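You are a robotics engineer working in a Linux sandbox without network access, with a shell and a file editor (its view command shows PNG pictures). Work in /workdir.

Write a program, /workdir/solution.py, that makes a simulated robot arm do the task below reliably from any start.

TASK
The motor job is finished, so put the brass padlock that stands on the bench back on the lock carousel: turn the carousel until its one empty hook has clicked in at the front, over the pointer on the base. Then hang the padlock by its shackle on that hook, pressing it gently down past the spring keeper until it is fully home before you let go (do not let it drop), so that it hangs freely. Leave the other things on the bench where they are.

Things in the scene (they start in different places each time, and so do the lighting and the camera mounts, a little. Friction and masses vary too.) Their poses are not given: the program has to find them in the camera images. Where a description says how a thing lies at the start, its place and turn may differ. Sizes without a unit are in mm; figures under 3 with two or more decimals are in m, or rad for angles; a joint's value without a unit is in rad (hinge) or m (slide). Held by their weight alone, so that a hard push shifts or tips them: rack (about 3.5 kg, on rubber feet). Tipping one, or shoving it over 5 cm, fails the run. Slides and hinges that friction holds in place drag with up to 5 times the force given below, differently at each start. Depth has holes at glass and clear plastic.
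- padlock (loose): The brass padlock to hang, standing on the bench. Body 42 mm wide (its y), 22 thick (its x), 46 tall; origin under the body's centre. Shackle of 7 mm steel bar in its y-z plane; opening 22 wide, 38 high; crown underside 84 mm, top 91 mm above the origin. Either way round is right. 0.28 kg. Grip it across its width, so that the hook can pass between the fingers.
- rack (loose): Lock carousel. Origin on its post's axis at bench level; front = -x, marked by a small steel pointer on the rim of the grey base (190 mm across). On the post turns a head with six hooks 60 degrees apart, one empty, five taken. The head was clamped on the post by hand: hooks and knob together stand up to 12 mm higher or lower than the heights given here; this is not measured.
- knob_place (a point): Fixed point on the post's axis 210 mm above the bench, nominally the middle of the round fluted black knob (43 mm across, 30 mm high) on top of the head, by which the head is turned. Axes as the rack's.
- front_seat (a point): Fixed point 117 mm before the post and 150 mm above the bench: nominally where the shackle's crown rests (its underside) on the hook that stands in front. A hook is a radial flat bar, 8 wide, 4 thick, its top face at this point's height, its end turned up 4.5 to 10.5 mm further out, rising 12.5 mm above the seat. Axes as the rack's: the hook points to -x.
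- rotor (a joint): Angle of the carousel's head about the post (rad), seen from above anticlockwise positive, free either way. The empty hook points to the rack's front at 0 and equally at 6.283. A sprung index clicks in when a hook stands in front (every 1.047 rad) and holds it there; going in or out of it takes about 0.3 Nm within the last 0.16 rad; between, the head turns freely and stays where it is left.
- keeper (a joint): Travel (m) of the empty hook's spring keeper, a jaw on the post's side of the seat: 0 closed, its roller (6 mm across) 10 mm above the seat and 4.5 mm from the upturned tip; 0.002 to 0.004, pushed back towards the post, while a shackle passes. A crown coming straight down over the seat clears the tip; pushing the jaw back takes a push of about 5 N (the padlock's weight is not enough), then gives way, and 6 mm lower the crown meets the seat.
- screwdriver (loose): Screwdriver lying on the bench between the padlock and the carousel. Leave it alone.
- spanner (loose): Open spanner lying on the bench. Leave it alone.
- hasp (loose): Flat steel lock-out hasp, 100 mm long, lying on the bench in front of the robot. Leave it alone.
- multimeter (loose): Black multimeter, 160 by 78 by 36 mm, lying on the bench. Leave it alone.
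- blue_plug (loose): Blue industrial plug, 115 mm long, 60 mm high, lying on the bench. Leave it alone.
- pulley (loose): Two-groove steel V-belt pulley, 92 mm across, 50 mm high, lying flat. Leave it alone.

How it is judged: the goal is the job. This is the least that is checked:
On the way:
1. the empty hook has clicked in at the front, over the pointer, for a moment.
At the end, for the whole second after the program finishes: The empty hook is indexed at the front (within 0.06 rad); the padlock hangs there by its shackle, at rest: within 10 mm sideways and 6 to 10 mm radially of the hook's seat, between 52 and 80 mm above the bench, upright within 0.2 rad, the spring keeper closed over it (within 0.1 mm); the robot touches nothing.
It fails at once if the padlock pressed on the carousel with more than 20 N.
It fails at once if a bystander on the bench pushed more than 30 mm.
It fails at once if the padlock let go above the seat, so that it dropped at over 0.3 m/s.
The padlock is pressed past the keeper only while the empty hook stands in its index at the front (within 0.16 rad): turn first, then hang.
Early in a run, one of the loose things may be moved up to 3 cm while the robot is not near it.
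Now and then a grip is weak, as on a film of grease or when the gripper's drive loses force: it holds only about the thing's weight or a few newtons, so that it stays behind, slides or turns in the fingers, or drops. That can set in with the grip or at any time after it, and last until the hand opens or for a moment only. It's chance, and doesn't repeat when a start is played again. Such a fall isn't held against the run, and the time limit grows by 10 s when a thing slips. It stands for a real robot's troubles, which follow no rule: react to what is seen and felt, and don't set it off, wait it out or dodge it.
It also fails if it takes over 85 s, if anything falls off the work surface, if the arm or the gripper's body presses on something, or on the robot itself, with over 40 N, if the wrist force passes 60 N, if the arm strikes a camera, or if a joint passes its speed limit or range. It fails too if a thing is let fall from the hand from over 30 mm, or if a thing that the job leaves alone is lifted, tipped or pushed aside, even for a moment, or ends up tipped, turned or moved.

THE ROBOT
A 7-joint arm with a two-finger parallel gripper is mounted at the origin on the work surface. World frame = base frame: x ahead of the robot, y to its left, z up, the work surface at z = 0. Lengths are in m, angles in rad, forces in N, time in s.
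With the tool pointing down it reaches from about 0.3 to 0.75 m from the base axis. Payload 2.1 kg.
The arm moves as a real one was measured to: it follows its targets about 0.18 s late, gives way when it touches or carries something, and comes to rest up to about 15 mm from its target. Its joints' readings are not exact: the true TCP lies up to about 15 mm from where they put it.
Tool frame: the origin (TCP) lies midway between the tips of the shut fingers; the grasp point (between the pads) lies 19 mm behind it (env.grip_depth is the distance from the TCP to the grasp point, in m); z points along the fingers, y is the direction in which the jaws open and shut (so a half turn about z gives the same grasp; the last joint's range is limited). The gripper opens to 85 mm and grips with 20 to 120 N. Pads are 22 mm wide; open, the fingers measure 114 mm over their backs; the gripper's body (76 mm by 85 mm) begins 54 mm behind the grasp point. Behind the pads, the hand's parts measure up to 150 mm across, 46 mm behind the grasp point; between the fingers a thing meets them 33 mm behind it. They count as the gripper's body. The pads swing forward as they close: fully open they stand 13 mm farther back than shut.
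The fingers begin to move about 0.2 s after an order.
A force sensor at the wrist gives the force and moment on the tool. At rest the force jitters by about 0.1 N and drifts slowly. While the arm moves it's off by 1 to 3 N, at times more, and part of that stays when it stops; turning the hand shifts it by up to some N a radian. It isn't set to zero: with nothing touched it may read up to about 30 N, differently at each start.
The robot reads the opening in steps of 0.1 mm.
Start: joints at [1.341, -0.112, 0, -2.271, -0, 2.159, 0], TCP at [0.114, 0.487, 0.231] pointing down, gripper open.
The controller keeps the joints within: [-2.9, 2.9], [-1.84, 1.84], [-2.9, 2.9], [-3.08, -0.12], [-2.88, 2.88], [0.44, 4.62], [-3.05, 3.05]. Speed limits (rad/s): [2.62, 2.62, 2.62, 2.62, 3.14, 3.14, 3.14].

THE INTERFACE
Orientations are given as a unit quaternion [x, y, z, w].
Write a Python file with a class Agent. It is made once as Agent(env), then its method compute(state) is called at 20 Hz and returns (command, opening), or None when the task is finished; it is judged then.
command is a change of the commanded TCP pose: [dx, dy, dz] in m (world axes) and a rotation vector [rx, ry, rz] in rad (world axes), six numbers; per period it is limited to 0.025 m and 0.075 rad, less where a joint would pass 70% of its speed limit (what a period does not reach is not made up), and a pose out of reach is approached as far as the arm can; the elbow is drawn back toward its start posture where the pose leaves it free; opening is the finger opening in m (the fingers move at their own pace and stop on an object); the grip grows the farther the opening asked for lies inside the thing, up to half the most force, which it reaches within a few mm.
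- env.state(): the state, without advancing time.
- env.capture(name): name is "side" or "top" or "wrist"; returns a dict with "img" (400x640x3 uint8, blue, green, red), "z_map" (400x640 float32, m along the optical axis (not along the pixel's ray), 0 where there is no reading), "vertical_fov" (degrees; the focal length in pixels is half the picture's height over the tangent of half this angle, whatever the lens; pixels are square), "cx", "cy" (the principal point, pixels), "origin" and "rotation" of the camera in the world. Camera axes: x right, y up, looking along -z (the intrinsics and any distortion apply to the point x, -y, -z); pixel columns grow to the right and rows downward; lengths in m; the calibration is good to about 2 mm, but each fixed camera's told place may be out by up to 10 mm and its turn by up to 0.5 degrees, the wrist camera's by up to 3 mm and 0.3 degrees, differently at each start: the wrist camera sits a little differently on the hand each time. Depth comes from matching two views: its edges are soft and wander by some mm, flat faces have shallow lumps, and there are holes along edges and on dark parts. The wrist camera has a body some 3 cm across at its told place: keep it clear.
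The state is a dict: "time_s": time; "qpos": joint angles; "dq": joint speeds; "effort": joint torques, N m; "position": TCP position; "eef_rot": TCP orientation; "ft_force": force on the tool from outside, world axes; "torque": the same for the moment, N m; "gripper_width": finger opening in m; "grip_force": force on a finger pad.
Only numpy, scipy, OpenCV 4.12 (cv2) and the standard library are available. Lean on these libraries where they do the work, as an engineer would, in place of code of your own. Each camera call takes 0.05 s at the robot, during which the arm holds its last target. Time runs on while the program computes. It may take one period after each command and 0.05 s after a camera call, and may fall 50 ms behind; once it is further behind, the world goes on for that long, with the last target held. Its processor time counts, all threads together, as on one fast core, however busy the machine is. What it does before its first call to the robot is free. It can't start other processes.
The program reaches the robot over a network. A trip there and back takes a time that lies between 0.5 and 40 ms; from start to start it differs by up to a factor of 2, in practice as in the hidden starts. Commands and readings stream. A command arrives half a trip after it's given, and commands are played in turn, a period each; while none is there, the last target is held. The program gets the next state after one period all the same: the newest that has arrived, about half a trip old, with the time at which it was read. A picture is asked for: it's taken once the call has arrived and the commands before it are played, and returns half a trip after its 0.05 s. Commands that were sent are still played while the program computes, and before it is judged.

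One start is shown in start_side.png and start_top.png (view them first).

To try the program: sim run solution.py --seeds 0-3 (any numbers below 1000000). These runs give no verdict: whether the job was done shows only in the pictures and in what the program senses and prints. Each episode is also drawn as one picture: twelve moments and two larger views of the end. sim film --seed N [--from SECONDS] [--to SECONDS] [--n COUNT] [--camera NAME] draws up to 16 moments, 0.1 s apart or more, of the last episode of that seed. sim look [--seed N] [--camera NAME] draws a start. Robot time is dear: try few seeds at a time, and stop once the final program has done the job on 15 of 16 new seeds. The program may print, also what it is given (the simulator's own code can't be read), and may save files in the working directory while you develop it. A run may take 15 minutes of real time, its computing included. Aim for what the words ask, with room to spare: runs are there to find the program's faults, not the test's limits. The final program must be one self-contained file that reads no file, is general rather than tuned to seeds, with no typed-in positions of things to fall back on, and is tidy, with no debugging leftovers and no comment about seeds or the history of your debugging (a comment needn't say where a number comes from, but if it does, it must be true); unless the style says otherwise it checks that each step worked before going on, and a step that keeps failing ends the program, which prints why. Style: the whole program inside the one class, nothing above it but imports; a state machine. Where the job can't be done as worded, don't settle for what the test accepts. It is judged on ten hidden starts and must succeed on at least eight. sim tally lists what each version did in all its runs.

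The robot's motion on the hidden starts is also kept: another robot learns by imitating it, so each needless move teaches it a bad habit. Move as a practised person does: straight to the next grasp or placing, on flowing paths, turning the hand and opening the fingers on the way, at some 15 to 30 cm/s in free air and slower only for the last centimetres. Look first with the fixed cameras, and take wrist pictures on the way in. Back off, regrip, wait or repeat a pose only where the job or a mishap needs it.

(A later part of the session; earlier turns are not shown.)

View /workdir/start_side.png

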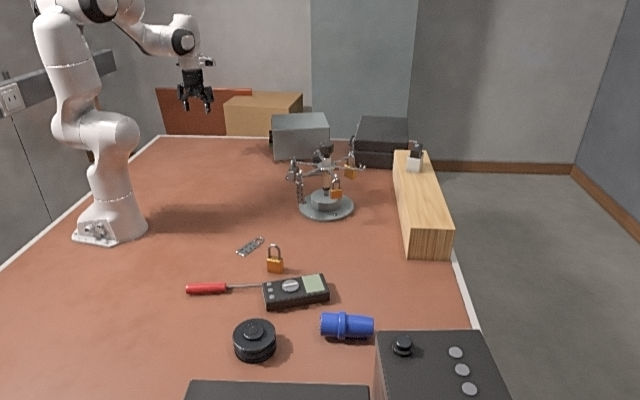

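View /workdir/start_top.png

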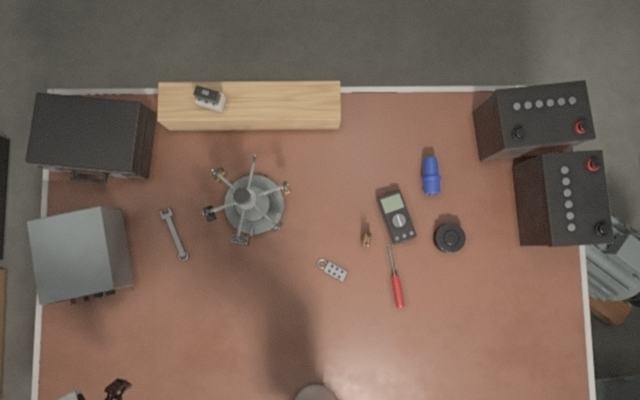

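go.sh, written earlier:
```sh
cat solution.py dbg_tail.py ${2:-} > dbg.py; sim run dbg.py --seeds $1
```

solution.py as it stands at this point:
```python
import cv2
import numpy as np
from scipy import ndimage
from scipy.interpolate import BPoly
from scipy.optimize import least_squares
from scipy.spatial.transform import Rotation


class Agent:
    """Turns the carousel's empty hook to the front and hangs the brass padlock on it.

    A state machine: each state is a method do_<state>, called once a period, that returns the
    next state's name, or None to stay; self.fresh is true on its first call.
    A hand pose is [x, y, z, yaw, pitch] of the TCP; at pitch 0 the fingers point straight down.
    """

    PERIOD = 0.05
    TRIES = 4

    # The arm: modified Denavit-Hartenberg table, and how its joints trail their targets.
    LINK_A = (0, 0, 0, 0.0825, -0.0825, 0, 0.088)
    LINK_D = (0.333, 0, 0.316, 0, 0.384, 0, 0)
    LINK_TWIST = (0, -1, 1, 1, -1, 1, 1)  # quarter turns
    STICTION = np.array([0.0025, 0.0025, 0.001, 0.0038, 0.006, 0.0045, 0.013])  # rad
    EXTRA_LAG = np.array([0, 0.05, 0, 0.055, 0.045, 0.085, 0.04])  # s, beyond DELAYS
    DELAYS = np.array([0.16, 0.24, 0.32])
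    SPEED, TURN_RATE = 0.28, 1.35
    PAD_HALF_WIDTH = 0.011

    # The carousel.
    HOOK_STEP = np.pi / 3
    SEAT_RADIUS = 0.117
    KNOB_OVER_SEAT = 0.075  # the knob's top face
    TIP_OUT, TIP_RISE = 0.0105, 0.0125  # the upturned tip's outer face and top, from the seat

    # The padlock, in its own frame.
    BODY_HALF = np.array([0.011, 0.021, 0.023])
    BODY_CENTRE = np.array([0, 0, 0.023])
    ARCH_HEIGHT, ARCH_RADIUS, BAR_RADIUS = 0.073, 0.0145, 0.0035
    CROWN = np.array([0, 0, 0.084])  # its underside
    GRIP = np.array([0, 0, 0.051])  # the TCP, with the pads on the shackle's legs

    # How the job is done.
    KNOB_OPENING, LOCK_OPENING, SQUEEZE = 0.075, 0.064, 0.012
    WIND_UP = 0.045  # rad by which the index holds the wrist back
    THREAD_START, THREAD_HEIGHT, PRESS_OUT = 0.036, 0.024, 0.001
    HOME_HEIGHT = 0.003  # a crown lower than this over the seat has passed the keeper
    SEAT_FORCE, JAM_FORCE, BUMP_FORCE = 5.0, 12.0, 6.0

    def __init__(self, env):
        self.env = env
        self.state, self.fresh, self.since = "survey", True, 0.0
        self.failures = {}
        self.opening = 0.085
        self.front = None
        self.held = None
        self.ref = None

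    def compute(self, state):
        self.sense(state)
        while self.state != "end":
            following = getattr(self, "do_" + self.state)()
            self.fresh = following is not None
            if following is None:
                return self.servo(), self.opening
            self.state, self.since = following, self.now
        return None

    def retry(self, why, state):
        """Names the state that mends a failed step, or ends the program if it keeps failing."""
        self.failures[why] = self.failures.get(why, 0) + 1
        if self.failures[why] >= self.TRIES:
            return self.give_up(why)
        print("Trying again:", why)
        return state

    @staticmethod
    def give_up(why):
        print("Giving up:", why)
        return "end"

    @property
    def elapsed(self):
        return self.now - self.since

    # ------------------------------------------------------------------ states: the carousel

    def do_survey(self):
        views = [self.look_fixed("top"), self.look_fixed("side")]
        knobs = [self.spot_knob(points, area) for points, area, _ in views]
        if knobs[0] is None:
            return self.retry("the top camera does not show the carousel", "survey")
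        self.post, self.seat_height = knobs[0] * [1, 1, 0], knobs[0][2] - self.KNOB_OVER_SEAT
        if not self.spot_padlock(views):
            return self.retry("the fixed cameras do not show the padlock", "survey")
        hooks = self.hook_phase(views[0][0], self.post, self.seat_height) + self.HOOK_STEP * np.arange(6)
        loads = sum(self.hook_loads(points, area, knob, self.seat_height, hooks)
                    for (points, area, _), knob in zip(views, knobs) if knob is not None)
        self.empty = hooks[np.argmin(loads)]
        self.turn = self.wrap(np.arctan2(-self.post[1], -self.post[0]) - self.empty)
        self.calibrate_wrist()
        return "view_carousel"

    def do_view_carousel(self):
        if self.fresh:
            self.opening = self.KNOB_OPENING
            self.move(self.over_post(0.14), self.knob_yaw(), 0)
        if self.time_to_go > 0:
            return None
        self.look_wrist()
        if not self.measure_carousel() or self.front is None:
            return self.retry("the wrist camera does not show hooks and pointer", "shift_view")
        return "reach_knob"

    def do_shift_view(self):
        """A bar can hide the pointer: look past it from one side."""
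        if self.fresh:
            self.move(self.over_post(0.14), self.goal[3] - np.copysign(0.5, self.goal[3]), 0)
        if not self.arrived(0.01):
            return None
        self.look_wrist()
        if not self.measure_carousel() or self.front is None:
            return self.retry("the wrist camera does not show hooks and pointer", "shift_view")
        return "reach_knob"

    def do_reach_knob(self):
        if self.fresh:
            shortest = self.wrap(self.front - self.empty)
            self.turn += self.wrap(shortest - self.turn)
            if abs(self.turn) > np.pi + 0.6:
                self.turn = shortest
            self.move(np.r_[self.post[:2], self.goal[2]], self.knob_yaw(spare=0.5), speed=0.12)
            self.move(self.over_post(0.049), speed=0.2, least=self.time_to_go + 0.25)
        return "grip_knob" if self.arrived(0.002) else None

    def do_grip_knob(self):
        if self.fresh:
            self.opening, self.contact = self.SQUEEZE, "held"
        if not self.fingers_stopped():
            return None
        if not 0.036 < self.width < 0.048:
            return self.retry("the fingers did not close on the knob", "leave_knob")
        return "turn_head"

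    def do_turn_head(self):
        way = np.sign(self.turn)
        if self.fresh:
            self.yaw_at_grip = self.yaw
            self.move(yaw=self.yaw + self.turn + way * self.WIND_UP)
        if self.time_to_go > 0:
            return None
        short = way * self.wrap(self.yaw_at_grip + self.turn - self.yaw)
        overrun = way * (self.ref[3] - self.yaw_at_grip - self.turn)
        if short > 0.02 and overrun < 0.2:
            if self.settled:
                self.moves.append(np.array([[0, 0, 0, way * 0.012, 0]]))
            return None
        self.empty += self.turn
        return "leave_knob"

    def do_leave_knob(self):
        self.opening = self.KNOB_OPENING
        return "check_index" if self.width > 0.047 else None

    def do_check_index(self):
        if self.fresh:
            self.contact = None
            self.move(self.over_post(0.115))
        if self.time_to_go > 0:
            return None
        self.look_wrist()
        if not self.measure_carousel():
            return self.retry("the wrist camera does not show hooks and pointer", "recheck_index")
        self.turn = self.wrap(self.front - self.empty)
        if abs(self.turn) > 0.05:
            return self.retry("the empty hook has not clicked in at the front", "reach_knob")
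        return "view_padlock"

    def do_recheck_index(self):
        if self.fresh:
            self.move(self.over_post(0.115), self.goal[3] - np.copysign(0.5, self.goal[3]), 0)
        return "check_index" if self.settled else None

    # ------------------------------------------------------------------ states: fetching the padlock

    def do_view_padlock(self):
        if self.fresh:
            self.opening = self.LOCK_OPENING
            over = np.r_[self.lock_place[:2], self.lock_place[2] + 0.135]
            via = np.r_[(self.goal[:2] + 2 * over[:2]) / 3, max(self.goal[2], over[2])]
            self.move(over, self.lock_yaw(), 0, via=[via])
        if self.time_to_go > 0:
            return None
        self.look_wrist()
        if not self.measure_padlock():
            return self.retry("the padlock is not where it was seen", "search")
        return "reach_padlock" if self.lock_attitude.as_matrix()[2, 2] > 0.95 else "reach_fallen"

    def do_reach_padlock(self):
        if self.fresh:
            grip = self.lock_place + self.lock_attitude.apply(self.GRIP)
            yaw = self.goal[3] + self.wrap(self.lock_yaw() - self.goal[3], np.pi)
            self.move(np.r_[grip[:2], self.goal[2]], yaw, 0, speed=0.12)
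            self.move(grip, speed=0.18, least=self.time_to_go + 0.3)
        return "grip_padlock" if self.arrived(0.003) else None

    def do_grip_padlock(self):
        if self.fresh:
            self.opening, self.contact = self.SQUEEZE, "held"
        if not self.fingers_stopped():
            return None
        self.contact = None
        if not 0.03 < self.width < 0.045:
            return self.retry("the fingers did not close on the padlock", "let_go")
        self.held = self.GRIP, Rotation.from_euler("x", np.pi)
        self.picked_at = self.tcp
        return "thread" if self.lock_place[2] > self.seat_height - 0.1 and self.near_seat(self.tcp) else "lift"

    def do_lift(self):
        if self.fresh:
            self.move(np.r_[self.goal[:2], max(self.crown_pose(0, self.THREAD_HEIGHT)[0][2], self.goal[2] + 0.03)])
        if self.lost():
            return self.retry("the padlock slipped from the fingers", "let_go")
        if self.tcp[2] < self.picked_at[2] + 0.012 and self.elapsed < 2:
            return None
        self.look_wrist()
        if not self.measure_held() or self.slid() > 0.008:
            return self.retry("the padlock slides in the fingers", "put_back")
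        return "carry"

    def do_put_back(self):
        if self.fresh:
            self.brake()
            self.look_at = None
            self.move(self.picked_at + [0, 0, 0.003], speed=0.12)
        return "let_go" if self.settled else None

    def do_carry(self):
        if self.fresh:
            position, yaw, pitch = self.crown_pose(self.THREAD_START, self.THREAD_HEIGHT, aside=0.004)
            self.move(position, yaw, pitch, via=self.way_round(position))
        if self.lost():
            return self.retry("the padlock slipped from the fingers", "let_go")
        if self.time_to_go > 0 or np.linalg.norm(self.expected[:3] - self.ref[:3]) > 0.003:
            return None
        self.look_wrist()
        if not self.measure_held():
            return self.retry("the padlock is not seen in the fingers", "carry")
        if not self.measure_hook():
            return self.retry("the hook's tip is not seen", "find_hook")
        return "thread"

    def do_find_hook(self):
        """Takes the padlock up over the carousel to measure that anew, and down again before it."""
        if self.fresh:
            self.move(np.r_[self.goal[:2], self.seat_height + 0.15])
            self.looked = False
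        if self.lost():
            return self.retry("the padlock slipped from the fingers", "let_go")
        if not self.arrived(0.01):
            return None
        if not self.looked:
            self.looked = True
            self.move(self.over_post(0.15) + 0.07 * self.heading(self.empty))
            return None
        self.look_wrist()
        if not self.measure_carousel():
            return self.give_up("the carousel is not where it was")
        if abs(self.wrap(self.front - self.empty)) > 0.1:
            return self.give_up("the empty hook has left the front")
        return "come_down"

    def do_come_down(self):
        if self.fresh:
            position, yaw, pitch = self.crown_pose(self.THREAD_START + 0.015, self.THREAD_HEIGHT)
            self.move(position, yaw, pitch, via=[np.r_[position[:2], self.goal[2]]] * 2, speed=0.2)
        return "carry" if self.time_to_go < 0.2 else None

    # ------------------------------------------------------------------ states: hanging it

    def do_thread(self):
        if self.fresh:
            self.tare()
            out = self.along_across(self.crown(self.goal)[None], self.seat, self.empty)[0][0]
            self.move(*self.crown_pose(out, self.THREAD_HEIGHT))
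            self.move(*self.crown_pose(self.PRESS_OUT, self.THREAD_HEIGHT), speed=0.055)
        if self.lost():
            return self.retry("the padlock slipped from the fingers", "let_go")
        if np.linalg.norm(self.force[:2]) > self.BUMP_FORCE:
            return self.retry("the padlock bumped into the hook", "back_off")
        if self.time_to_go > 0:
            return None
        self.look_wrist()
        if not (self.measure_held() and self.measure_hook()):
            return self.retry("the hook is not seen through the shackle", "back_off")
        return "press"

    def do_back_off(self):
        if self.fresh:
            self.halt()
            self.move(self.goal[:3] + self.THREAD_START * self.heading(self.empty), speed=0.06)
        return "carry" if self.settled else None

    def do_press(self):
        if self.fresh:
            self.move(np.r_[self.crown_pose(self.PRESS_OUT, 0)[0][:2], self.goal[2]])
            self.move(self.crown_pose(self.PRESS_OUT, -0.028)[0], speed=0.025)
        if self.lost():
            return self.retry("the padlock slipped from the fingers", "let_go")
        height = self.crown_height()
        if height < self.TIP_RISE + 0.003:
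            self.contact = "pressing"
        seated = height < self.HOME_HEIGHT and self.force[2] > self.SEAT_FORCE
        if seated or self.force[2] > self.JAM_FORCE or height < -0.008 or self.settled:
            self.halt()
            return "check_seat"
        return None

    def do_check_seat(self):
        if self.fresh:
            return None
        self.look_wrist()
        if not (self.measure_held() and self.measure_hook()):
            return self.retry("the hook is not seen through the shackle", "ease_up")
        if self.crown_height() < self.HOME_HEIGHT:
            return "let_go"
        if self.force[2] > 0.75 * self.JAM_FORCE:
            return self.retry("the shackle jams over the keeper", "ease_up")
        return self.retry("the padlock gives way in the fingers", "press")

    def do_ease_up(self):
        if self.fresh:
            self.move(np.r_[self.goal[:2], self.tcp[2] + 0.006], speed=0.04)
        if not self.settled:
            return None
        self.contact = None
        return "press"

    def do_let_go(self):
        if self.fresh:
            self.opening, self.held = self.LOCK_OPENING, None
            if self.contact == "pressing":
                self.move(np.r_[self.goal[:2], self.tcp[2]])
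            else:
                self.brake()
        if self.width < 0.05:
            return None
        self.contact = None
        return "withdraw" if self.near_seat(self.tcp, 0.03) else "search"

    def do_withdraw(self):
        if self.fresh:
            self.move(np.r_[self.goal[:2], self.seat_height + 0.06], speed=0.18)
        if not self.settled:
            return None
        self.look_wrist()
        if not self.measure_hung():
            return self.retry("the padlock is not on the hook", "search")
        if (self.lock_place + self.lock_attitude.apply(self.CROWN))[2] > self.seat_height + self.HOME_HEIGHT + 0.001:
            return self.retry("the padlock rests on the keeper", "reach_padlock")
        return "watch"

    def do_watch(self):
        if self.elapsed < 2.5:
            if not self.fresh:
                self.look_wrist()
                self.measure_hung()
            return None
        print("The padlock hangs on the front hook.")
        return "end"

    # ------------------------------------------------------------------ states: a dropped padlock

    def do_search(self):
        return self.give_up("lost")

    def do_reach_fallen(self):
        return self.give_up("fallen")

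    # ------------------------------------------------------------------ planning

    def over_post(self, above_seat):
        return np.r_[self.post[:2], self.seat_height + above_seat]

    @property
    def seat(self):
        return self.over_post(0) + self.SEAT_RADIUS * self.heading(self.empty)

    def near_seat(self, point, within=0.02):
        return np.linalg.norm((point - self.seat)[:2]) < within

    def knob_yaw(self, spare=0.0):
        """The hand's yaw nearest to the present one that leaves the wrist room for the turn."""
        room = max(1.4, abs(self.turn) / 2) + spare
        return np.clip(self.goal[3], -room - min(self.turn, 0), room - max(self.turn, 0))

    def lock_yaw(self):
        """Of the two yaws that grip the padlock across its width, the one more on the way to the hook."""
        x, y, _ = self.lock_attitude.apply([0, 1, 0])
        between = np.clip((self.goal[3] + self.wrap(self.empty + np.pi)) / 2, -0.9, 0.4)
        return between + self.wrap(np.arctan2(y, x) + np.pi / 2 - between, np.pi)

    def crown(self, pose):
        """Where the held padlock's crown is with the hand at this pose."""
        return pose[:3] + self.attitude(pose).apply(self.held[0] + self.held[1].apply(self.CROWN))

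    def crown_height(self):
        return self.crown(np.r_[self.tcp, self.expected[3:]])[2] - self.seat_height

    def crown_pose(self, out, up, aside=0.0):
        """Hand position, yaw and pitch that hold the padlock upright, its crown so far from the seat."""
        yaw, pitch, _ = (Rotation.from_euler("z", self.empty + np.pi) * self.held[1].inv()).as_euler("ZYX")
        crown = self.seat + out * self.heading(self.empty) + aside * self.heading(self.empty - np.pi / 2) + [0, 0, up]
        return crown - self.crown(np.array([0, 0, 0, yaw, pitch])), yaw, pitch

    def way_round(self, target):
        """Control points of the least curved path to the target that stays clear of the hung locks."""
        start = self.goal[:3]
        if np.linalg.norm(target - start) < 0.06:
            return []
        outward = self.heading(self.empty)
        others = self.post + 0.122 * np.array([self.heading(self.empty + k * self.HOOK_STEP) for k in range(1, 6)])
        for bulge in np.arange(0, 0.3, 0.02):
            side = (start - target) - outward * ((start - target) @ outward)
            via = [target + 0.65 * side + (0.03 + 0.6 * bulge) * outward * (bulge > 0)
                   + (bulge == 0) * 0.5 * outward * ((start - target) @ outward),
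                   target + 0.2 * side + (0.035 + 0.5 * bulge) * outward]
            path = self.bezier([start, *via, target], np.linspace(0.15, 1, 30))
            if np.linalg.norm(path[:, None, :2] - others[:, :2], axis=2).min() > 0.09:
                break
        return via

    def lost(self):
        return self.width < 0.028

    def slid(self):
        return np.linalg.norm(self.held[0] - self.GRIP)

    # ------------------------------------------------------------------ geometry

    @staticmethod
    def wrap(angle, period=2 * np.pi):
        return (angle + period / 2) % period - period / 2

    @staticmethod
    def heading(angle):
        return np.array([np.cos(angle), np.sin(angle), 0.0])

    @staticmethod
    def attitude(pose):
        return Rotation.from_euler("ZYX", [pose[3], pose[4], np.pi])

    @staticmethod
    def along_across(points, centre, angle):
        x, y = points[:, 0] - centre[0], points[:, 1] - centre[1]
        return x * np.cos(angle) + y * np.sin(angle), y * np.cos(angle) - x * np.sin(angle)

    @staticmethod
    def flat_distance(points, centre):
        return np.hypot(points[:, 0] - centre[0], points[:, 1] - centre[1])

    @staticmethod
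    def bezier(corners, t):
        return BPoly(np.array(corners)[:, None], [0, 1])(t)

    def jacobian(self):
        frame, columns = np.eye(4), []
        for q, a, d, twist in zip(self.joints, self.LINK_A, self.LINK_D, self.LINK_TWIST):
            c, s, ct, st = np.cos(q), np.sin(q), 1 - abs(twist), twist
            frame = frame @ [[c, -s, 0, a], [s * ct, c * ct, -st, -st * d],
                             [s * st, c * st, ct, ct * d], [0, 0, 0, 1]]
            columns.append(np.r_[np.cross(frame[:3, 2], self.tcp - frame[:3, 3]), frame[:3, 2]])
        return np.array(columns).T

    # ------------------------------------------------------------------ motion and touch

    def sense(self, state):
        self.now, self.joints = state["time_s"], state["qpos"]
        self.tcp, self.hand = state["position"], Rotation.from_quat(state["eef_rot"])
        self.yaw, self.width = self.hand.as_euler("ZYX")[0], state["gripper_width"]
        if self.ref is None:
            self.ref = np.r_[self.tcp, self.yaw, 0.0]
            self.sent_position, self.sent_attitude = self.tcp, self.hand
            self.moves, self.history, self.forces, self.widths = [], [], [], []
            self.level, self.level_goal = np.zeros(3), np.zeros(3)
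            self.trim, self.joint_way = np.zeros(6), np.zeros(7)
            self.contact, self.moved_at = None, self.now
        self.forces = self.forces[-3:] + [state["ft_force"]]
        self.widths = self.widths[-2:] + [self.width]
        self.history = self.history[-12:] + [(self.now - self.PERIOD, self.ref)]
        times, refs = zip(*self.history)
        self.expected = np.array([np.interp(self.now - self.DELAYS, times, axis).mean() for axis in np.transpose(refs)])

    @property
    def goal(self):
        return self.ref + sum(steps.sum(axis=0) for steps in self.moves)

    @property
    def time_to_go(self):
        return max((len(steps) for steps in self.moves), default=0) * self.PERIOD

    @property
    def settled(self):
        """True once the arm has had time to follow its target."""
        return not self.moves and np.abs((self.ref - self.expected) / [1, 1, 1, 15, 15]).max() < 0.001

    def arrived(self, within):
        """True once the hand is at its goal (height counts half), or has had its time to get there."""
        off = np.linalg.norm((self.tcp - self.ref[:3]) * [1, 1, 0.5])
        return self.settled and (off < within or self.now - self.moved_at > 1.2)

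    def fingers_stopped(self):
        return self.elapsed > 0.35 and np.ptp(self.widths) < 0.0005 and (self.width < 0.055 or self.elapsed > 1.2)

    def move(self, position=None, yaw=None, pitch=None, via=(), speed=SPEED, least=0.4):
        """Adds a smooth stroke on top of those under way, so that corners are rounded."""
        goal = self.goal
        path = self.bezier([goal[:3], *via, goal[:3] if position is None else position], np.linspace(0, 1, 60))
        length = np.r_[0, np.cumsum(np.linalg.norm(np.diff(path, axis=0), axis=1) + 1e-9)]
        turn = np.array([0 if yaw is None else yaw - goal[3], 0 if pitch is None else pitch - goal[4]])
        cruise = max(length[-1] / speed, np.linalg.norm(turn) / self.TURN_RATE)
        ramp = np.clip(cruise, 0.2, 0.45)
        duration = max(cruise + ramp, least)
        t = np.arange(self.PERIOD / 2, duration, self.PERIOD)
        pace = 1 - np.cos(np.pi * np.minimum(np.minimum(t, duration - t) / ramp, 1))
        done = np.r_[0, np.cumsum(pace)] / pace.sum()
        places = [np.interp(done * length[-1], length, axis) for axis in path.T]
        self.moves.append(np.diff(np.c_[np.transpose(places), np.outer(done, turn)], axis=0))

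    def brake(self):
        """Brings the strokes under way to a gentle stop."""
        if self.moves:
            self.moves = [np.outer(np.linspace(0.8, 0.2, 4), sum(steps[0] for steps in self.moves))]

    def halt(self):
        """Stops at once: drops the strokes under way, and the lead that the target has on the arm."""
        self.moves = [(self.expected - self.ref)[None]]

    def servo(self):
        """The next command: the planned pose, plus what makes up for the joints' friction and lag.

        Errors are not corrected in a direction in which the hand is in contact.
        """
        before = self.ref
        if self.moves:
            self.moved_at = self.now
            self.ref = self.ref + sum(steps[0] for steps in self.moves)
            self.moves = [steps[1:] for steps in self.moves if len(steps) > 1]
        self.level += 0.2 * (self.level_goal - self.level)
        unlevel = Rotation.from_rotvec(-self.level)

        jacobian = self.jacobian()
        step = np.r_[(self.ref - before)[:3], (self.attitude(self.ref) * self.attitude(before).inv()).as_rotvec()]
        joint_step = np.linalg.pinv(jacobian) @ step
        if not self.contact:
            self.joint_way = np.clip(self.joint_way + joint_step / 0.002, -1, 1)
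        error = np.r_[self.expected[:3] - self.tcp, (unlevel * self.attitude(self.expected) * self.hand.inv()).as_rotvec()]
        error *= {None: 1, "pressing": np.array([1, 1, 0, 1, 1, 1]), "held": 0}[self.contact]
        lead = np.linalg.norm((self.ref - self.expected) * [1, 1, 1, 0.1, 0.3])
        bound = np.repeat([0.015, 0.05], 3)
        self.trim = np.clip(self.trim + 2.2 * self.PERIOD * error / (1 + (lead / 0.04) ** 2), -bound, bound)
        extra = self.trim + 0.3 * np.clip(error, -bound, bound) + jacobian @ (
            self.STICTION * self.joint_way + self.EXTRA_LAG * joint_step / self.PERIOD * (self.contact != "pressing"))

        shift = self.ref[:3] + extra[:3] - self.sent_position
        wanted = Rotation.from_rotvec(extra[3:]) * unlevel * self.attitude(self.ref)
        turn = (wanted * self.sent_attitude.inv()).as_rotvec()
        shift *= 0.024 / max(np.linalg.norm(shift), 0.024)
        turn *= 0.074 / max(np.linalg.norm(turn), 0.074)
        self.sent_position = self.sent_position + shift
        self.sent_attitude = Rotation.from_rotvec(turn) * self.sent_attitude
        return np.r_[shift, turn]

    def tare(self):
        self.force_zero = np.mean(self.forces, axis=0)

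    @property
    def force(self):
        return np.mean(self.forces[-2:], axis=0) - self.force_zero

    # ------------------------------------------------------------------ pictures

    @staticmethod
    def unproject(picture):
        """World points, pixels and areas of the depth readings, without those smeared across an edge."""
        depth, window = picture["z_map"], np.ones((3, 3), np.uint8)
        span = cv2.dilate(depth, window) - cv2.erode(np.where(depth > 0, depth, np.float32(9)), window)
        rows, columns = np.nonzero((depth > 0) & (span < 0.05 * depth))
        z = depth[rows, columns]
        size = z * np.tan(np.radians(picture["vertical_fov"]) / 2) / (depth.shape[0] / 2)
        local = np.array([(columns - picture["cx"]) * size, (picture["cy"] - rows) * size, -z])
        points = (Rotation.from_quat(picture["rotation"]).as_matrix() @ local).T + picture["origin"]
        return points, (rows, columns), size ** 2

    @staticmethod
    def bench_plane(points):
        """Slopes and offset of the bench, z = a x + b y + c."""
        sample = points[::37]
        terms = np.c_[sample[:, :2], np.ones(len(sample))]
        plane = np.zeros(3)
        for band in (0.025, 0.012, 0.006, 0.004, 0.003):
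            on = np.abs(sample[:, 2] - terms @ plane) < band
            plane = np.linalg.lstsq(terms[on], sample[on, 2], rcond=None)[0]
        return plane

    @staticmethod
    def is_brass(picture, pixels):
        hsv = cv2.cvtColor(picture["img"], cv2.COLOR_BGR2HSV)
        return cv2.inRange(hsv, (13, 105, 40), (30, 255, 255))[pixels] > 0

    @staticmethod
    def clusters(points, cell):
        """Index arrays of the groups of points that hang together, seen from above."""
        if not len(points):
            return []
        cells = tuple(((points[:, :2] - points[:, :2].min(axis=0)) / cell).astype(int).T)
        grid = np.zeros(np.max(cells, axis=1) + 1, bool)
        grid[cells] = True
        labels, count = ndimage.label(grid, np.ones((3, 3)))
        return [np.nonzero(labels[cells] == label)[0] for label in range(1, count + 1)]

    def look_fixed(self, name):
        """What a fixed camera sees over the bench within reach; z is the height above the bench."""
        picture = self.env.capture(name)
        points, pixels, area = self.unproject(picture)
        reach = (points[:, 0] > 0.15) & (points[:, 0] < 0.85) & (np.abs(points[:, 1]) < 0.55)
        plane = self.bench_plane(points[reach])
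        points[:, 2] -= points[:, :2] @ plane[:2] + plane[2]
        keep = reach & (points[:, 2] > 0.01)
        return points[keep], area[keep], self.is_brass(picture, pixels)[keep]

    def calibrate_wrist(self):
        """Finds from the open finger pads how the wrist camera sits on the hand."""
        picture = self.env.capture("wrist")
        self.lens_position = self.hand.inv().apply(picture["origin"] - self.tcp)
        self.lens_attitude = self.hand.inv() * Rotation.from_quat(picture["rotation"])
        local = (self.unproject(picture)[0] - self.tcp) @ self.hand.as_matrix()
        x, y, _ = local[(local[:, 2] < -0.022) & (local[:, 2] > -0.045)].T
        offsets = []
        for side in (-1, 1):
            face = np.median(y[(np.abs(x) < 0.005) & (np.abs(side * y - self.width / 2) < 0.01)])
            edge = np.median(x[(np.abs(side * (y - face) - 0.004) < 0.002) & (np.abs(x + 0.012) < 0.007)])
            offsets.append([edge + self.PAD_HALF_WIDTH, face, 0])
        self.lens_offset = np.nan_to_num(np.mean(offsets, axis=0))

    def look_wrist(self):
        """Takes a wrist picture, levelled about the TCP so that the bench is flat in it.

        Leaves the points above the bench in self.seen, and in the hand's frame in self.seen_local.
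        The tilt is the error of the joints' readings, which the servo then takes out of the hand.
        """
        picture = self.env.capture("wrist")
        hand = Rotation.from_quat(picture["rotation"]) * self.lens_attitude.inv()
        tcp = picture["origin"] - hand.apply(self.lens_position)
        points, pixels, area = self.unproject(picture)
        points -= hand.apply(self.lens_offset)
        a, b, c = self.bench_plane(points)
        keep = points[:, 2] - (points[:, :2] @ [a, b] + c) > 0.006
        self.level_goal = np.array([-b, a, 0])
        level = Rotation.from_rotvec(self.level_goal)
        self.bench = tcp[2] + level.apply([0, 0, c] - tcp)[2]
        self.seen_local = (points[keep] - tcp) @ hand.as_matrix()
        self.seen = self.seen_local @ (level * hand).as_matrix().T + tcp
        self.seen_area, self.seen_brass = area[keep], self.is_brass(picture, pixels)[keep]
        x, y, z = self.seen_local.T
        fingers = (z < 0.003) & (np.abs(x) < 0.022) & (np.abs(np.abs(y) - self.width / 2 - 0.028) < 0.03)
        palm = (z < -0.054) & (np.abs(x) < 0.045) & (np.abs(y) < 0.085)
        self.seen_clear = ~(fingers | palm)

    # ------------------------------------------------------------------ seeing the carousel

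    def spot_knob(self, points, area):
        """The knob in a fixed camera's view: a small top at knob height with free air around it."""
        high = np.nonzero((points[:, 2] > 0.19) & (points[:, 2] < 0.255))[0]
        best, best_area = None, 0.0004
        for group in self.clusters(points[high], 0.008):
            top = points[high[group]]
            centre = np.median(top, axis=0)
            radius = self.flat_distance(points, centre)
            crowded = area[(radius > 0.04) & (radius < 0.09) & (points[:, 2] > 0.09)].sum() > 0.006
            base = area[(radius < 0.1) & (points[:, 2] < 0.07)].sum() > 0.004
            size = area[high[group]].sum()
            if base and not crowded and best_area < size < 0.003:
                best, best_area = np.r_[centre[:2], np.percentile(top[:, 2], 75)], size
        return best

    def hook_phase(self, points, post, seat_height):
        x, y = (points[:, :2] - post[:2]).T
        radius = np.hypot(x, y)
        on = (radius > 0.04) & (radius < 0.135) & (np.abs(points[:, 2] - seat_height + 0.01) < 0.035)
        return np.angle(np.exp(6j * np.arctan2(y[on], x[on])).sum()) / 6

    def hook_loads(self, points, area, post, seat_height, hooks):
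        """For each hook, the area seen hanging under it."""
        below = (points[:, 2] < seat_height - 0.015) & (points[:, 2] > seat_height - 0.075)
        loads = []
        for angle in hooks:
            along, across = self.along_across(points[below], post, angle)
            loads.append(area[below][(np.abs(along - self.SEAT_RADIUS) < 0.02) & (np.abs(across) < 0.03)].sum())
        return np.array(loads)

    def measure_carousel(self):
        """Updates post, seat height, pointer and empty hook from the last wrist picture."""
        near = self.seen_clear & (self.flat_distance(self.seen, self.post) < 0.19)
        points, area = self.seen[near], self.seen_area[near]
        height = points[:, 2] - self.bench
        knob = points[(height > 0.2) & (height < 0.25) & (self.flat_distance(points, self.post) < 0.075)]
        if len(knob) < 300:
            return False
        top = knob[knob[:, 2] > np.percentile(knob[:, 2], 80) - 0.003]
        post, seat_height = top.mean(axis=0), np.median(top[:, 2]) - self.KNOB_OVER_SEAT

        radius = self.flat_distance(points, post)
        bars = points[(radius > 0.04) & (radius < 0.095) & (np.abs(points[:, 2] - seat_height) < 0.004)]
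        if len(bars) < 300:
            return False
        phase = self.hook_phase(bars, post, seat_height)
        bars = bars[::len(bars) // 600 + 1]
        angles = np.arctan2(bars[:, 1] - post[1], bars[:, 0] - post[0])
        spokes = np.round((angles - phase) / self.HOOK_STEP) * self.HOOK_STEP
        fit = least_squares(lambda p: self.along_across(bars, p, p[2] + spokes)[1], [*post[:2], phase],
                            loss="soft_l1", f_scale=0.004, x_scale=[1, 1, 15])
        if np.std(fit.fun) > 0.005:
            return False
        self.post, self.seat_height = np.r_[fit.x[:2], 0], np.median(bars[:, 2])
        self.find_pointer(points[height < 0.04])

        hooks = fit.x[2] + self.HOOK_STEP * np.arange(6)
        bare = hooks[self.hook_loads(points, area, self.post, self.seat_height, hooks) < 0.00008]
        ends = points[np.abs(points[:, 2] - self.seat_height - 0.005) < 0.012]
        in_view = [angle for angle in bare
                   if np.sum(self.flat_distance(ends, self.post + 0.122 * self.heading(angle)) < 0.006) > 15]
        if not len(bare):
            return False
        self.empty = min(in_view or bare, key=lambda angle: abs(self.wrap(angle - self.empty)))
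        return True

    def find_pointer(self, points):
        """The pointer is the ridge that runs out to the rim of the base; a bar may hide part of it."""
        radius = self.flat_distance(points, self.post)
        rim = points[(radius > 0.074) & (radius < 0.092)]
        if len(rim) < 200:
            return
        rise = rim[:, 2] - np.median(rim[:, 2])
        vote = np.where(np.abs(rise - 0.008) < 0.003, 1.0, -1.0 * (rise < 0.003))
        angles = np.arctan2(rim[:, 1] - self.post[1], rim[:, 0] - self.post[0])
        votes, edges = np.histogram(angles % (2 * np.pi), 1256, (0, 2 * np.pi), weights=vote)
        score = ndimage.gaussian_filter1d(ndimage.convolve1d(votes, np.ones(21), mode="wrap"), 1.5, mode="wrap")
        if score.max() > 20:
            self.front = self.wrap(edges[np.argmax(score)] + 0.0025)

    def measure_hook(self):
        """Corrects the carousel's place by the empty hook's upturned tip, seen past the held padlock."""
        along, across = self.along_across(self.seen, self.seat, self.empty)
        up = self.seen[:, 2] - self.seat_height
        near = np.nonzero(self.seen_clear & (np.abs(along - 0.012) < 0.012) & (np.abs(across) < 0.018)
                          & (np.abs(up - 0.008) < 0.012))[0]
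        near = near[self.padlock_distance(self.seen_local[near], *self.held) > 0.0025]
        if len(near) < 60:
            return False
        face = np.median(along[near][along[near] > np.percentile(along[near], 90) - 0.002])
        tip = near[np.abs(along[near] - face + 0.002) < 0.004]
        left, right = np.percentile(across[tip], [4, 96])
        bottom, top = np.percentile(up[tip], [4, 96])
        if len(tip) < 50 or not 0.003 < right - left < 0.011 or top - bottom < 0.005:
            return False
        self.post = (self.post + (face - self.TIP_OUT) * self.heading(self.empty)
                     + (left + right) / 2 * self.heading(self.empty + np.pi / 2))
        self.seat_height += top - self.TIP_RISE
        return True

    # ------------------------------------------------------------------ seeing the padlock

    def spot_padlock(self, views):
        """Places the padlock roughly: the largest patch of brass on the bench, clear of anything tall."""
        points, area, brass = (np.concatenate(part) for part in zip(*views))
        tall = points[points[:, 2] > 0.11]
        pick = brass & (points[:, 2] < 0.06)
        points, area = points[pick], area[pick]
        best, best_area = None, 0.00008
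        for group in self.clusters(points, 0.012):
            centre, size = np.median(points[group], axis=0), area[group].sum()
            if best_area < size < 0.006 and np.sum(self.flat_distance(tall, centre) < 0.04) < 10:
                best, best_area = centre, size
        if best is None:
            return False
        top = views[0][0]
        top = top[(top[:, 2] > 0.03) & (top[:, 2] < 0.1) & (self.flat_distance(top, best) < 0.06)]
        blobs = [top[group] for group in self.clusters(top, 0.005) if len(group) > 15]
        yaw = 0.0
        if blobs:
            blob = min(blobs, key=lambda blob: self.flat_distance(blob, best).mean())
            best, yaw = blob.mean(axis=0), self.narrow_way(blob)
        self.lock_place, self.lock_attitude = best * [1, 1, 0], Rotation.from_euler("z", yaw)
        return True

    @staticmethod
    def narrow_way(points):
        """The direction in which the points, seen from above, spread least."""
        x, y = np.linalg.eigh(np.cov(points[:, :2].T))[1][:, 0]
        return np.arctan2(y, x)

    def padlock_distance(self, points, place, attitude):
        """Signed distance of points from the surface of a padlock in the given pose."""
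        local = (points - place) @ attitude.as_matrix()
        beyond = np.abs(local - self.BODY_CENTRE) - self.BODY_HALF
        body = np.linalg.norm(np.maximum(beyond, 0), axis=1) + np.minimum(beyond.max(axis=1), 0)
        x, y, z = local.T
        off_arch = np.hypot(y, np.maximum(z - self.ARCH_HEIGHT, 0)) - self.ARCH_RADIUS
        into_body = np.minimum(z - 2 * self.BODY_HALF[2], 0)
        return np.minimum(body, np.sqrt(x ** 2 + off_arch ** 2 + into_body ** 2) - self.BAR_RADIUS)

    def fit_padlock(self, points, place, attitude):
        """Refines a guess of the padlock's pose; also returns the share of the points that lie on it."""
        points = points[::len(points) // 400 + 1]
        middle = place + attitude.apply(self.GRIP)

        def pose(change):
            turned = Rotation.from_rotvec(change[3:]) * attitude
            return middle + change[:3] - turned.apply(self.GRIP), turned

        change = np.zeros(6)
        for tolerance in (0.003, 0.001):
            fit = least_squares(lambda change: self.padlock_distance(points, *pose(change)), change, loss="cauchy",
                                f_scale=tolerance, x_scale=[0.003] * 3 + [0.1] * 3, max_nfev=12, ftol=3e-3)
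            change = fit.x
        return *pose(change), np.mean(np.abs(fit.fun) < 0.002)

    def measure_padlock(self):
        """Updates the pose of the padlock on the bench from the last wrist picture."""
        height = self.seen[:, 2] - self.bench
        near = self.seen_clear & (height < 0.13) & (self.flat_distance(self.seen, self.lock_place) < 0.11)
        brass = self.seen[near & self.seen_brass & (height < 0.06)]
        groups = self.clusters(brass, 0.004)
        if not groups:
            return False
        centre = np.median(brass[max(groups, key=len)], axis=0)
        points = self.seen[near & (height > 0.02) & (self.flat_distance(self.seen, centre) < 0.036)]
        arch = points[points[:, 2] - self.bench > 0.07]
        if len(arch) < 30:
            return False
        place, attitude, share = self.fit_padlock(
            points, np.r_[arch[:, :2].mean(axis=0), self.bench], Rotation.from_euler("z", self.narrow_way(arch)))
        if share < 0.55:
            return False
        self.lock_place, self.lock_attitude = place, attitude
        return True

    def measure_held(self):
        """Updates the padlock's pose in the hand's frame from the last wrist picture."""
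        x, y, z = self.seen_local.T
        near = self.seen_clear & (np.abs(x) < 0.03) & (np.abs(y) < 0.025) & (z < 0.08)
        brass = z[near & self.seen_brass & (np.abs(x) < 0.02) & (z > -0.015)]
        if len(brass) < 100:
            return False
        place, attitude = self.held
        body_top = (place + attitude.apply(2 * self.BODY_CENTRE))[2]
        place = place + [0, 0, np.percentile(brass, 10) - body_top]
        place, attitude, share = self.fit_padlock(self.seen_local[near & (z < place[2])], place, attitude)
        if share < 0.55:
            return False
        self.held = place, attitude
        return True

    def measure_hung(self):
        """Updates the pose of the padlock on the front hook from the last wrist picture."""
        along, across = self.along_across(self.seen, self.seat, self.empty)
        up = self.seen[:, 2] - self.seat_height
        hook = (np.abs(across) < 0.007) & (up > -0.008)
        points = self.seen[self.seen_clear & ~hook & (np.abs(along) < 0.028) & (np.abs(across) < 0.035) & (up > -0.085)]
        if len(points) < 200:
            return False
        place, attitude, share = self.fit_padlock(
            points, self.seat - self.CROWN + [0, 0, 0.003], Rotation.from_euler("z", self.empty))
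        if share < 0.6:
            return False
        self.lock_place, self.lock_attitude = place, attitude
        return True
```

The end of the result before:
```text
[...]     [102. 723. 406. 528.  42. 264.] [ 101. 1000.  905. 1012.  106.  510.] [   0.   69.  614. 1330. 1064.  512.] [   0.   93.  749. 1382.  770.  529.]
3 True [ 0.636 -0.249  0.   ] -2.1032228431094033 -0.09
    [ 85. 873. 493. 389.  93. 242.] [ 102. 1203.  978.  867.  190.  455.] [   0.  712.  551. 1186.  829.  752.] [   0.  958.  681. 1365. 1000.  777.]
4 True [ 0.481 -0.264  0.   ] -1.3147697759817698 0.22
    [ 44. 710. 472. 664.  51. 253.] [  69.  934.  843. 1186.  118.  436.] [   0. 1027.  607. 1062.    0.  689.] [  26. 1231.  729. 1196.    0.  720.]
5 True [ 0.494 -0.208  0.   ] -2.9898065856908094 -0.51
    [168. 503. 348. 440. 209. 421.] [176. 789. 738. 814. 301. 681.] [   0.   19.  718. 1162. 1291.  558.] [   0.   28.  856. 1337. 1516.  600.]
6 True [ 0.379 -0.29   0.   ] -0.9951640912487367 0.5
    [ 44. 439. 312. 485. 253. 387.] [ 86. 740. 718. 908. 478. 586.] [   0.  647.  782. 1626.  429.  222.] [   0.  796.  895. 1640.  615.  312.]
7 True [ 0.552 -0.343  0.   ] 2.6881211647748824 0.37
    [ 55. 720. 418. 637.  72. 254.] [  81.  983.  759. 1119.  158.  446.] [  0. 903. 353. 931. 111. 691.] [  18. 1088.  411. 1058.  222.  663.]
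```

```bash
cd /workdir; python3 - <<'E'
s=open('solution.py').read()
s=s.replace('''loads = sum(self.hook_loads(points, area, knob, self.seat_height, hooks)''','''loads = sum(self.hook_loads(points, area, knob, hooks, self.seat_height + 0.03)''')
s=s.replace('''    def hook_loads(self, points, area, post, seat_height, hooks):
        """For each hook, the area seen hanging under it."""
        below = (points[:, 2] < seat_height - 0.015) & (points[:, 2] > seat_height - 0.075)
''','''    def hook_loads(self, points, area, post, hooks, up_to):
        """For each hook, the area seen at its end, up to the given height."""
        below = (points[:, 2] < up_to) & (points[:, 2] > self.seat_height - 0.08)
''')
s=s.replace("self.hook_loads(points, area, self.post, self.seat_height, hooks) <","self.hook_loads(points, area, self.post, hooks, self.seat_height - 0.015) <")
s=s.replace("(np.abs(along - self.SEAT_RADIUS) < 0.02)","(np.abs(along - 0.12) < 0.02)")
open('solution.py','w').write(s)
E
bash go.sh 2-5
```

```text
seed 2: ran (22.75 s)
  peaks (forces smoothed over 0.04 s; joint_speed as a share of its limit): {'wrist_N': 5.73, 'joint_speed': 0.44}
  printed:
     0.0 survey spot_padlock True [ 0.4741 -0.2344  0.    ] [-2.144  0.     0.   ]
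     2.7 view_carousel measure_carousel True [0.5772 0.1668] 0.1525 2.919 0.814
     7.8 check_index measure_carousel True [0.578 0.166] 0.1524 2.909 2.9274
     9.9 view_padlock measure_padlock True [ 0.474  -0.2443  0.0062] [-2.06   -0.0038  0.0106]
     12.1 lift measure_held True [-0.4839 -0.0541 50.9991] [-0.0015 -0.0023 -0.0061] 0.0338
     14.4 carry measure_held True [-0.4478 -0.3508 50.913 ] [ 0.0035  0.0016 -0.0091] 0.0338
     14.4 carry measure_hook True [465.4919 196.7323 158.3452] [40.7212  7.1147 24.2383]
     15.6 thread measure_held True [-0.4035 -0.2789 50.8526] [-0.0027  0.0011 -0.0125] 0.0338
     15.6 thread measure_hook True [465.8662 195.9271 158.7712] [ 3.6668 -0.7139 22.381 ]
     17.3 check_seat measure_held True [-0.3386 -0.4875 50.6954] [ 0.0057  0.0021 -0.0087] 0.0338
     17.3 check_seat measure_hook True [465.7698 196.8193 158.7576] [-2.1173  0.3681 -0.2857]
     18.8 withdraw measure_hung True [ 2.1319 -2.161   0.1313] [ 2.9349 -0.0083 -0.0039]
     19.0 watch measure_hung True [ 1.8045 -2.2627 -0.0169] [ 2.9324  0.0007 -0.0014]
     19.1 watch measure_hung True [ 2.0657 -2.1271 -0.1742] [ 2.9305 -0.0049 -0.01  ]
     19.2 watch measure_hung True [ 2.039  -2.4789 -0.0603] [ 2.9373 -0.0025  0.0074]
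     19.4 watch measure_hung True [ 1.973  -2.095  -0.0855] [ 2.9255 -0.0041  0.002 ]
     19.5 watch measure_hung True [ 2.034  -1.8105  0.0221] [ 2.9395 -0.0015  0.0147]
     19.6 watch measure_hung True [ 1.8973 -2.1965 -0.2192] [ 2.9386 -0.0021 -0.0065]
     19.7 watch measure_hung True [ 2.1361 -2.2875 -0.2843] [ 2.9384 -0.0081 -0.0005]
     19.9 watch measure_hung True [ 1.855  -2.2921 -0.1933] [ 2.9355 -0.0032 -0.0024]
     20.0 watch measure_hung True [ 2.1187 -2.1636 -0.1574] [ 2.9256 -0.0082 -0.002 ]
     20.1 watch measure_hung True [ 1.8754 -2.4097 -0.1379] [ 2.9383 -0.003  -0.001 ]
     20.3 watch measure_hung True [ 2.1263 -2.096  -0.0534] [ 2.9278 -0.0039 -0.0028]
     20.4 watch measure_hung True [ 1.7621 -2.3565 -0.2431] [ 2.9374 -0.     -0.006 ]
     20.5 watch measure_hung True [ 2.0466 -2.139  -0.2729] [ 2.9337 -0.0061  0.0111]
     20.6 watch measure_hung True [ 2.0771 -2.0932  0.0226] [ 2.9317 -0.0036  0.0007]
     20.8 watch measure_hung True [ 2.1152 -2.4623 -0.2253] [ 2.9336 -0.0072  0.0105]
     20.9 watch measure_hung True [ 2.1558 -2.1459 -0.1143] [ 2.9404 -0.0058 -0.0053]
     21.0 watch measure_hung True [ 1.8281 -2.1126 -0.1581] [2.9314 0.0008 0.0061]
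     21.2 watch measure_hung True [ 2.0922 -2.3815 -0.1469] [ 2.9404 -0.0072  0.0011]
     21.3 watch measure_hung True [ 2.0107 -2.0871 -0.1216] [ 2.9408 -0.0035  0.0071]
    The padlock hangs on the front hook.
    ID 0.464 view_carousel 0.0 | reach_knob 2.7 | grip_knob 4.3 | turn_head 4.9 | leave_knob 7.0 | check_index 7.3 | view_padlock 7.8 | reach_padlock 9.9 | grip_padlock 11.1 | lift 11.7 | carry 12.1 | thread 14.4 | press 15.6 | check_seat 17.3 | let_go 17.3 | withdraw 17.7 | watch 18.8 | end 21.4
seed 3: ran (23.11 s)
  peaks (forces smoothed over 0.04 s; joint_speed as a share of its limit): {'wrist_N': 5.33, 'joint_speed': 0.56}
  printed:
     0.0 survey spot_padlock True [ 0.4494 -0.2452  0.    ] [-2.7389  0.      0.    ]
     2.7 view_carousel measure_carousel True [0.5691 0.1532] 0.1405 -3.0791 -0.243
     8.4 check_index measure_carousel True [0.5696 0.1542] 0.1404 -3.0691 -3.0849
     10.5 view_padlock measure_padlock True [ 0.436  -0.2451  0.0073] [-2.6108  0.009   0.0052]
     12.8 lift measure_held True [ 1.4588 -0.0013 49.3679] [-0.0026  0.0021 -0.0153] 0.0338
     14.8 carry measure_held True [ 1.3727  0.7363 49.312 ] [-0.0083  0.0003 -0.0153] 0.0338
     14.8 carry measure_hook True [453.3505 152.658  147.7141] [42.6222  4.2166 29.5293]
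     16.0 thread measure_held True [ 1.4397  0.9813 49.3544] [-0.012   0.0011 -0.0153] 0.0338
     16.0 thread measure_hook True [453.8084 151.5922 147.8253] [ 3.2342  0.1267 22.0974]
     17.6 check_seat measure_held True [ 1.6202 -0.0838 49.174 ] [ 0.0013  0.006  -0.0175] 0.0338
     17.6 check_seat measure_hook True [453.7482 151.8064 148.002 ] [-2.0795  0.3124 -0.3791]
     19.2 withdraw measure_hung True [ 2.059  -0.8757 -0.1898] [-3.0979  0.0023  0.0085]
     19.3 watch measure_hung True [ 2.345  -1.2109 -0.2494] [-3.0909 -0.0037  0.0117]
     19.4 watch measure_hung True [ 2.2853 -1.7306 -0.2835] [-3.1011 -0.0002 -0.0109]
     19.6 watch measure_hung True [ 2.2474 -0.9483 -0.2927] [-3.078  -0.0038  0.0163]
     19.7 watch measure_hung True [ 2.4575 -1.2002 -0.2003] [-3.0821 -0.0059  0.0092]
     19.8 watch measure_hung True [ 2.3493 -1.4263 -0.2601] [-3.0849 -0.0024 -0.0056]
     20.0 watch measure_hung True [ 2.3762 -1.1439 -0.3625] [-3.0937 -0.0013  0.0008]
     20.1 watch measure_hung True [ 2.401  -1.2526 -0.2633] [-3.0893 -0.0026 -0.0023]
     20.2 watch measure_hung True [ 2.1883 -1.0935 -0.363 ] [-3.0942  0.0002 -0.0012]
     20.4 watch measure_hung True [ 2.4971 -1.6073 -0.3209] [-3.094  -0.0037 -0.0075]
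     20.5 watch measure_hung True [ 2.2944 -1.0544 -0.3503] [-3.0801 -0.0021  0.0117]
     20.6 watch measure_hung True [ 2.4508 -1.1883 -0.3152] [-3.0821 -0.0036  0.0114]
     20.7 watch measure_hung True [ 2.3683 -1.3447 -0.2828] [-3.0805 -0.0018 -0.0036]
     20.9 watch measure_hung True [ 2.5036 -1.1075 -0.3055] [-3.0964 -0.0046  0.0112]
     21.0 watch measure_hung True [ 2.2276 -1.3281 -0.2105] [-3.0808  0.0031  0.004 ]
     21.1 watch measure_hung True [ 2.2303 -1.0799 -0.3778] [-3.0895  0.0013  0.0002]
     21.3 watch measure_hung True [ 2.1873 -0.7616 -0.2821] [-3.09    0.0028  0.0121]
     21.4 watch measure_hung True [ 2.5442 -1.0607 -0.4174] [-3.0881 -0.0065  0.0052]
     21.5 watch measure_hung True [ 2.3622 -0.7629 -0.2487] [-3.0836 -0.0002  0.0167]
     21.6 watch measure_hung True [ 2.2951 -1.5388 -0.267 ] [-3.091   0.0029 -0.0053]
    The padlock hangs on the front hook.
    ID 5.615 view_carousel 0.0 | reach_knob 2.7 | grip_knob 4.3 | turn_head 5.0 | leave_knob 7.7 | check_index 8.0 | view_padlock 8.4 | reach_padlock 10.5 | grip_padlock 11.9 | lift 12.4 | carry 12.8 | thread 14.8 | press 16.0 | check_seat 17.6 | let_go 17.6 | withdraw 18.1 | watch 19.2 | end 21.8
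seed 4: ran (23.39 s)
  peaks (forces smoothed over 0.04 s; joint_speed as a share of its limit): {'wrist_N': 5.76, 'joint_speed': 0.45}
  printed:
     0.0 survey spot_padlock True [ 0.4816 -0.2626  0.    ] [-1.4159  0.      0.    ]
     2.7 view_carousel measure_carousel True [0.5873 0.1489] 0.1528 2.889 -0.7989
     8.3 check_index measure_carousel True [0.5879 0.1501] 0.1528 2.914 2.8864
     10.5 view_padlock measure_padlock True [ 0.4849 -0.2603  0.0039] [-1.3291 -0.0016  0.0086]
     12.7 lift measure_held True [ 1.7556  0.2502 50.2185] [0.0017 0.0083 0.0104] 0.0339
     15.1 carry measure_held True [ 1.6916 -0.8785 50.2447] [0.0156 0.007  0.0136] 0.0339
     15.1 carry measure_hook True [476.8331 185.3436 156.6302] [41.1746  2.1828 22.8818]
     16.3 thread measure_held True [ 1.6954  0.2029 50.091 ] [0.0017 0.0074 0.0118] 0.0339
     16.3 thread measure_hook True [476.6235 183.9977 157.152 ] [ 3.8927  0.4733 23.9465]
     18.0 check_seat measure_held True [ 1.7846 -0.4249 50.063 ] [0.0088 0.0095 0.0119] 0.0339
     18.0 check_seat measure_hook True [476.5717 184.4337 156.9359] [-1.8313  0.2474 -0.5145]
     19.6 withdraw measure_hung True [ 1.7776 -2.5457 -0.3995] [2.9041 0.0016 0.0131]
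     19.7 watch measure_hung True [ 1.6432 -2.5822 -0.3631] [2.8966 0.0027 0.0036]
     19.8 watch measure_hung True [ 1.9081 -1.8813 -0.4053] [2.8884 0.0022 0.0142]
     19.9 watch measure_hung True [ 1.936  -2.3503 -0.3274] [ 2.8902 -0.0024  0.014 ]
     20.1 watch measure_hung True [ 1.8735 -2.3761 -0.4508] [ 2.8895 -0.0034 -0.0002]
     20.2 watch measure_hung True [ 1.9423 -2.8204 -0.403 ] [ 2.8817 -0.005   0.0018]
     20.3 watch measure_hung True [ 1.7295 -2.5127 -0.3988] [ 2.9028 -0.0008  0.0095]
     20.5 watch measure_hung True [ 1.8912 -2.4378 -0.4224] [ 2.8973 -0.0033  0.0075]
     20.6 watch measure_hung True [ 1.8862 -2.5046 -0.5865] [ 2.8847 -0.0008 -0.0086]
     20.7 watch measure_hung True [ 1.901  -2.3456 -0.24  ] [ 2.8905 -0.0005  0.005 ]
     20.9 watch measure_hung True [ 1.9646 -2.157  -0.4357] [ 2.8873 -0.0017  0.0077]
     21.0 watch measure_hung True [ 1.8637 -2.5247 -0.3993] [ 2.892  -0.001  -0.0035]
     21.1 watch measure_hung True [ 1.8328 -2.4444 -0.4765] [ 2.8931 -0.0038  0.0067]
     21.3 watch measure_hung True [ 2.2109 -1.9034 -0.3491] [ 2.8815 -0.0042  0.0231]
     21.4 watch measure_hung True [ 1.7713 -2.6247 -0.5204] [ 2.8948 -0.002  -0.0003]
     21.5 watch measure_hung True [ 1.8865 -2.577  -0.4153] [ 2.8915 -0.0025 -0.0055]
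     21.7 watch measure_hung True [ 1.8752 -2.6803 -0.3666] [ 2.8903 -0.0011 -0.0137]
     21.8 watch measure_hung True [ 1.9065 -2.6917 -0.3395] [ 2.8872 -0.0017 -0.0001]
     21.9 watch measure_hung True [ 1.7387 -2.4622 -0.4617] [2.8891 0.0011 0.0056]
    The padlock hangs on the front hook.
    ID 14.004 view_carousel 0.0 | reach_knob 2.7 | grip_knob 4.4 | turn_head 5.0 | leave_knob 7.6 | check_index 7.9 | view_padlock 8.3 | reach_padlock 10.5 | grip_padlock 11.7 | lift 12.3 | carry 12.7 | thread 15.1 | press 16.3 | check_seat 17.9 | let_go 18.0 | withdraw 18.4 | watch 19.6 | end 22.1
seed 5: ran (24.32 s, 0.07 s of it while the program computed)
  peaks (forces smoothed over 0.04 s; joint_speed as a share of its limit): {'wrist_N': 5.83, 'joint_speed': 0.44}
  printed:
     0.0 survey spot_padlock True [ 0.5499 -0.345   0.    ] [2.5678 0.     0.    ]
     2.7 view_carousel measure_carousel True [0.5872 0.151 ] 0.1393 3.029 -0.6516
     7.8 check_index measure_carousel True [0.5876 0.1521] 0.1394 3.039 3.0202
     10.2 view_padlock measure_padlock True [ 0.5798 -0.3666  0.0061] [ 2.6128 -0.0003  0.0129]
     13.4 lift measure_held True [-2.8106  0.4353 51.0492] [-0.0047 -0.0001  0.011 ] 0.0338
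     16.1 carry measure_held True [-2.7242  0.8535 50.9249] [-0.009   0.0008  0.0111] 0.0338
     16.1 carry measure_hook True [473.093  171.2492 143.9841] [43.8322  1.6473 24.5669]
     17.3 thread measure_held True [-2.5626  0.2006 50.8944] [0.0016 0.0038 0.0072] 0.0338
     17.3 thread measure_hook True [473.1939 169.861  144.6896] [ 4.5601 -0.3793 22.5244]
     19.0 check_seat measure_held True [-2.5223  0.3451 50.8458] [-0.002   0.0065  0.0113] 0.0338
     19.0 check_seat measure_hook True [472.9809 170.3017 144.7848] [-2.2436  0.2531 -0.658 ]
     20.5 withdraw measure_hung True [ 2.4346 -2.2342 -0.2776] [ 3.0289 -0.0032  0.0015]
     20.6 watch measure_hung True [ 2.4658 -2.093  -0.225 ] [ 3.0319 -0.0033  0.0029]
     20.8 watch measure_hung True [ 2.4645 -2.0099 -0.1791] [ 3.0273 -0.0018  0.0078]
     20.9 watch measure_hung True [ 2.4686 -2.1466 -0.2745] [ 3.0194 -0.0041 -0.0113]
     21.1 watch measure_hung True [ 2.5596 -2.2889 -0.2417] [ 3.0186 -0.0048 -0.0056]
     21.2 watch measure_hung True [ 2.7184 -1.8356 -0.1915] [ 3.0333 -0.0064  0.0033]
     21.3 watch measure_hung True [ 2.4002 -2.0447 -0.2976] [ 3.0219 -0.0028 -0.0032]
     21.4 watch measure_hung True [ 2.4487 -2.1355 -0.2606] [ 3.0294 -0.0025  0.0052]
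     21.6 watch measure_hung True [ 2.5364 -2.0436 -0.3708] [ 3.0292 -0.0059  0.0108]
     21.7 watch measure_hung True [ 2.5333 -2.1065 -0.2746] [ 3.0232 -0.0045  0.0077]
     21.8 watch measure_hung True [ 2.6037 -2.3134 -0.2697] [ 3.0297 -0.0069  0.0002]
     22.0 watch measure_hung True [ 2.5695 -1.9436 -0.2765] [ 3.0275 -0.0057  0.0047]
     22.1 watch measure_hung True [ 2.4429 -2.2813 -0.3217] [ 3.034  -0.0011 -0.0112]
     22.2 watch measure_hung True [ 2.5391 -2.2231 -0.2823] [ 3.0309 -0.0025 -0.0103]
     22.4 watch measure_hung True [ 2.5627 -1.7713 -0.2633] [ 3.0262 -0.005  -0.0013]
     22.5 watch measure_hung True [ 2.3444 -2.0522 -0.2155] [ 3.0152  0.002  -0.0067]
     22.6 watch measure_hung True [ 2.566  -1.9717 -0.2989] [ 3.0199 -0.003   0.0037]
     22.8 watch measure_hung True [ 2.6837 -2.4848 -0.2731] [ 3.0227 -0.0073 -0.0065]
     22.9 watch measure_hung True [ 2.516  -2.1912 -0.3313] [ 3.024  -0.0057 -0.0019]
    The padlock hangs on the front hook.
    ID 2.704 view_carousel 0.0 | reach_knob 2.7 | grip_knob 3.9 | turn_head 4.5 | leave_knob 7.1 | check_index 7.4 | view_padlock 7.8 | reach_padlock 10.2 | grip_padlock 12.4 | lift 13.0 | carry 13.4 | thread 16.1 | press 17.3 | check_seat 18.9 | let_go 19.0 | withdraw 19.4 | watch 20.5 | end 23.0
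seed 2 drawn, picture: /workdir/pics/film_16_2.png
seed 3 drawn, picture: /workdir/pics/film_16_3.png
seed 4 drawn, picture: /workdir/pics/film_16_4.png
seed 5 drawn, picture: /workdir/pics/film_16_5.png
4 run
```

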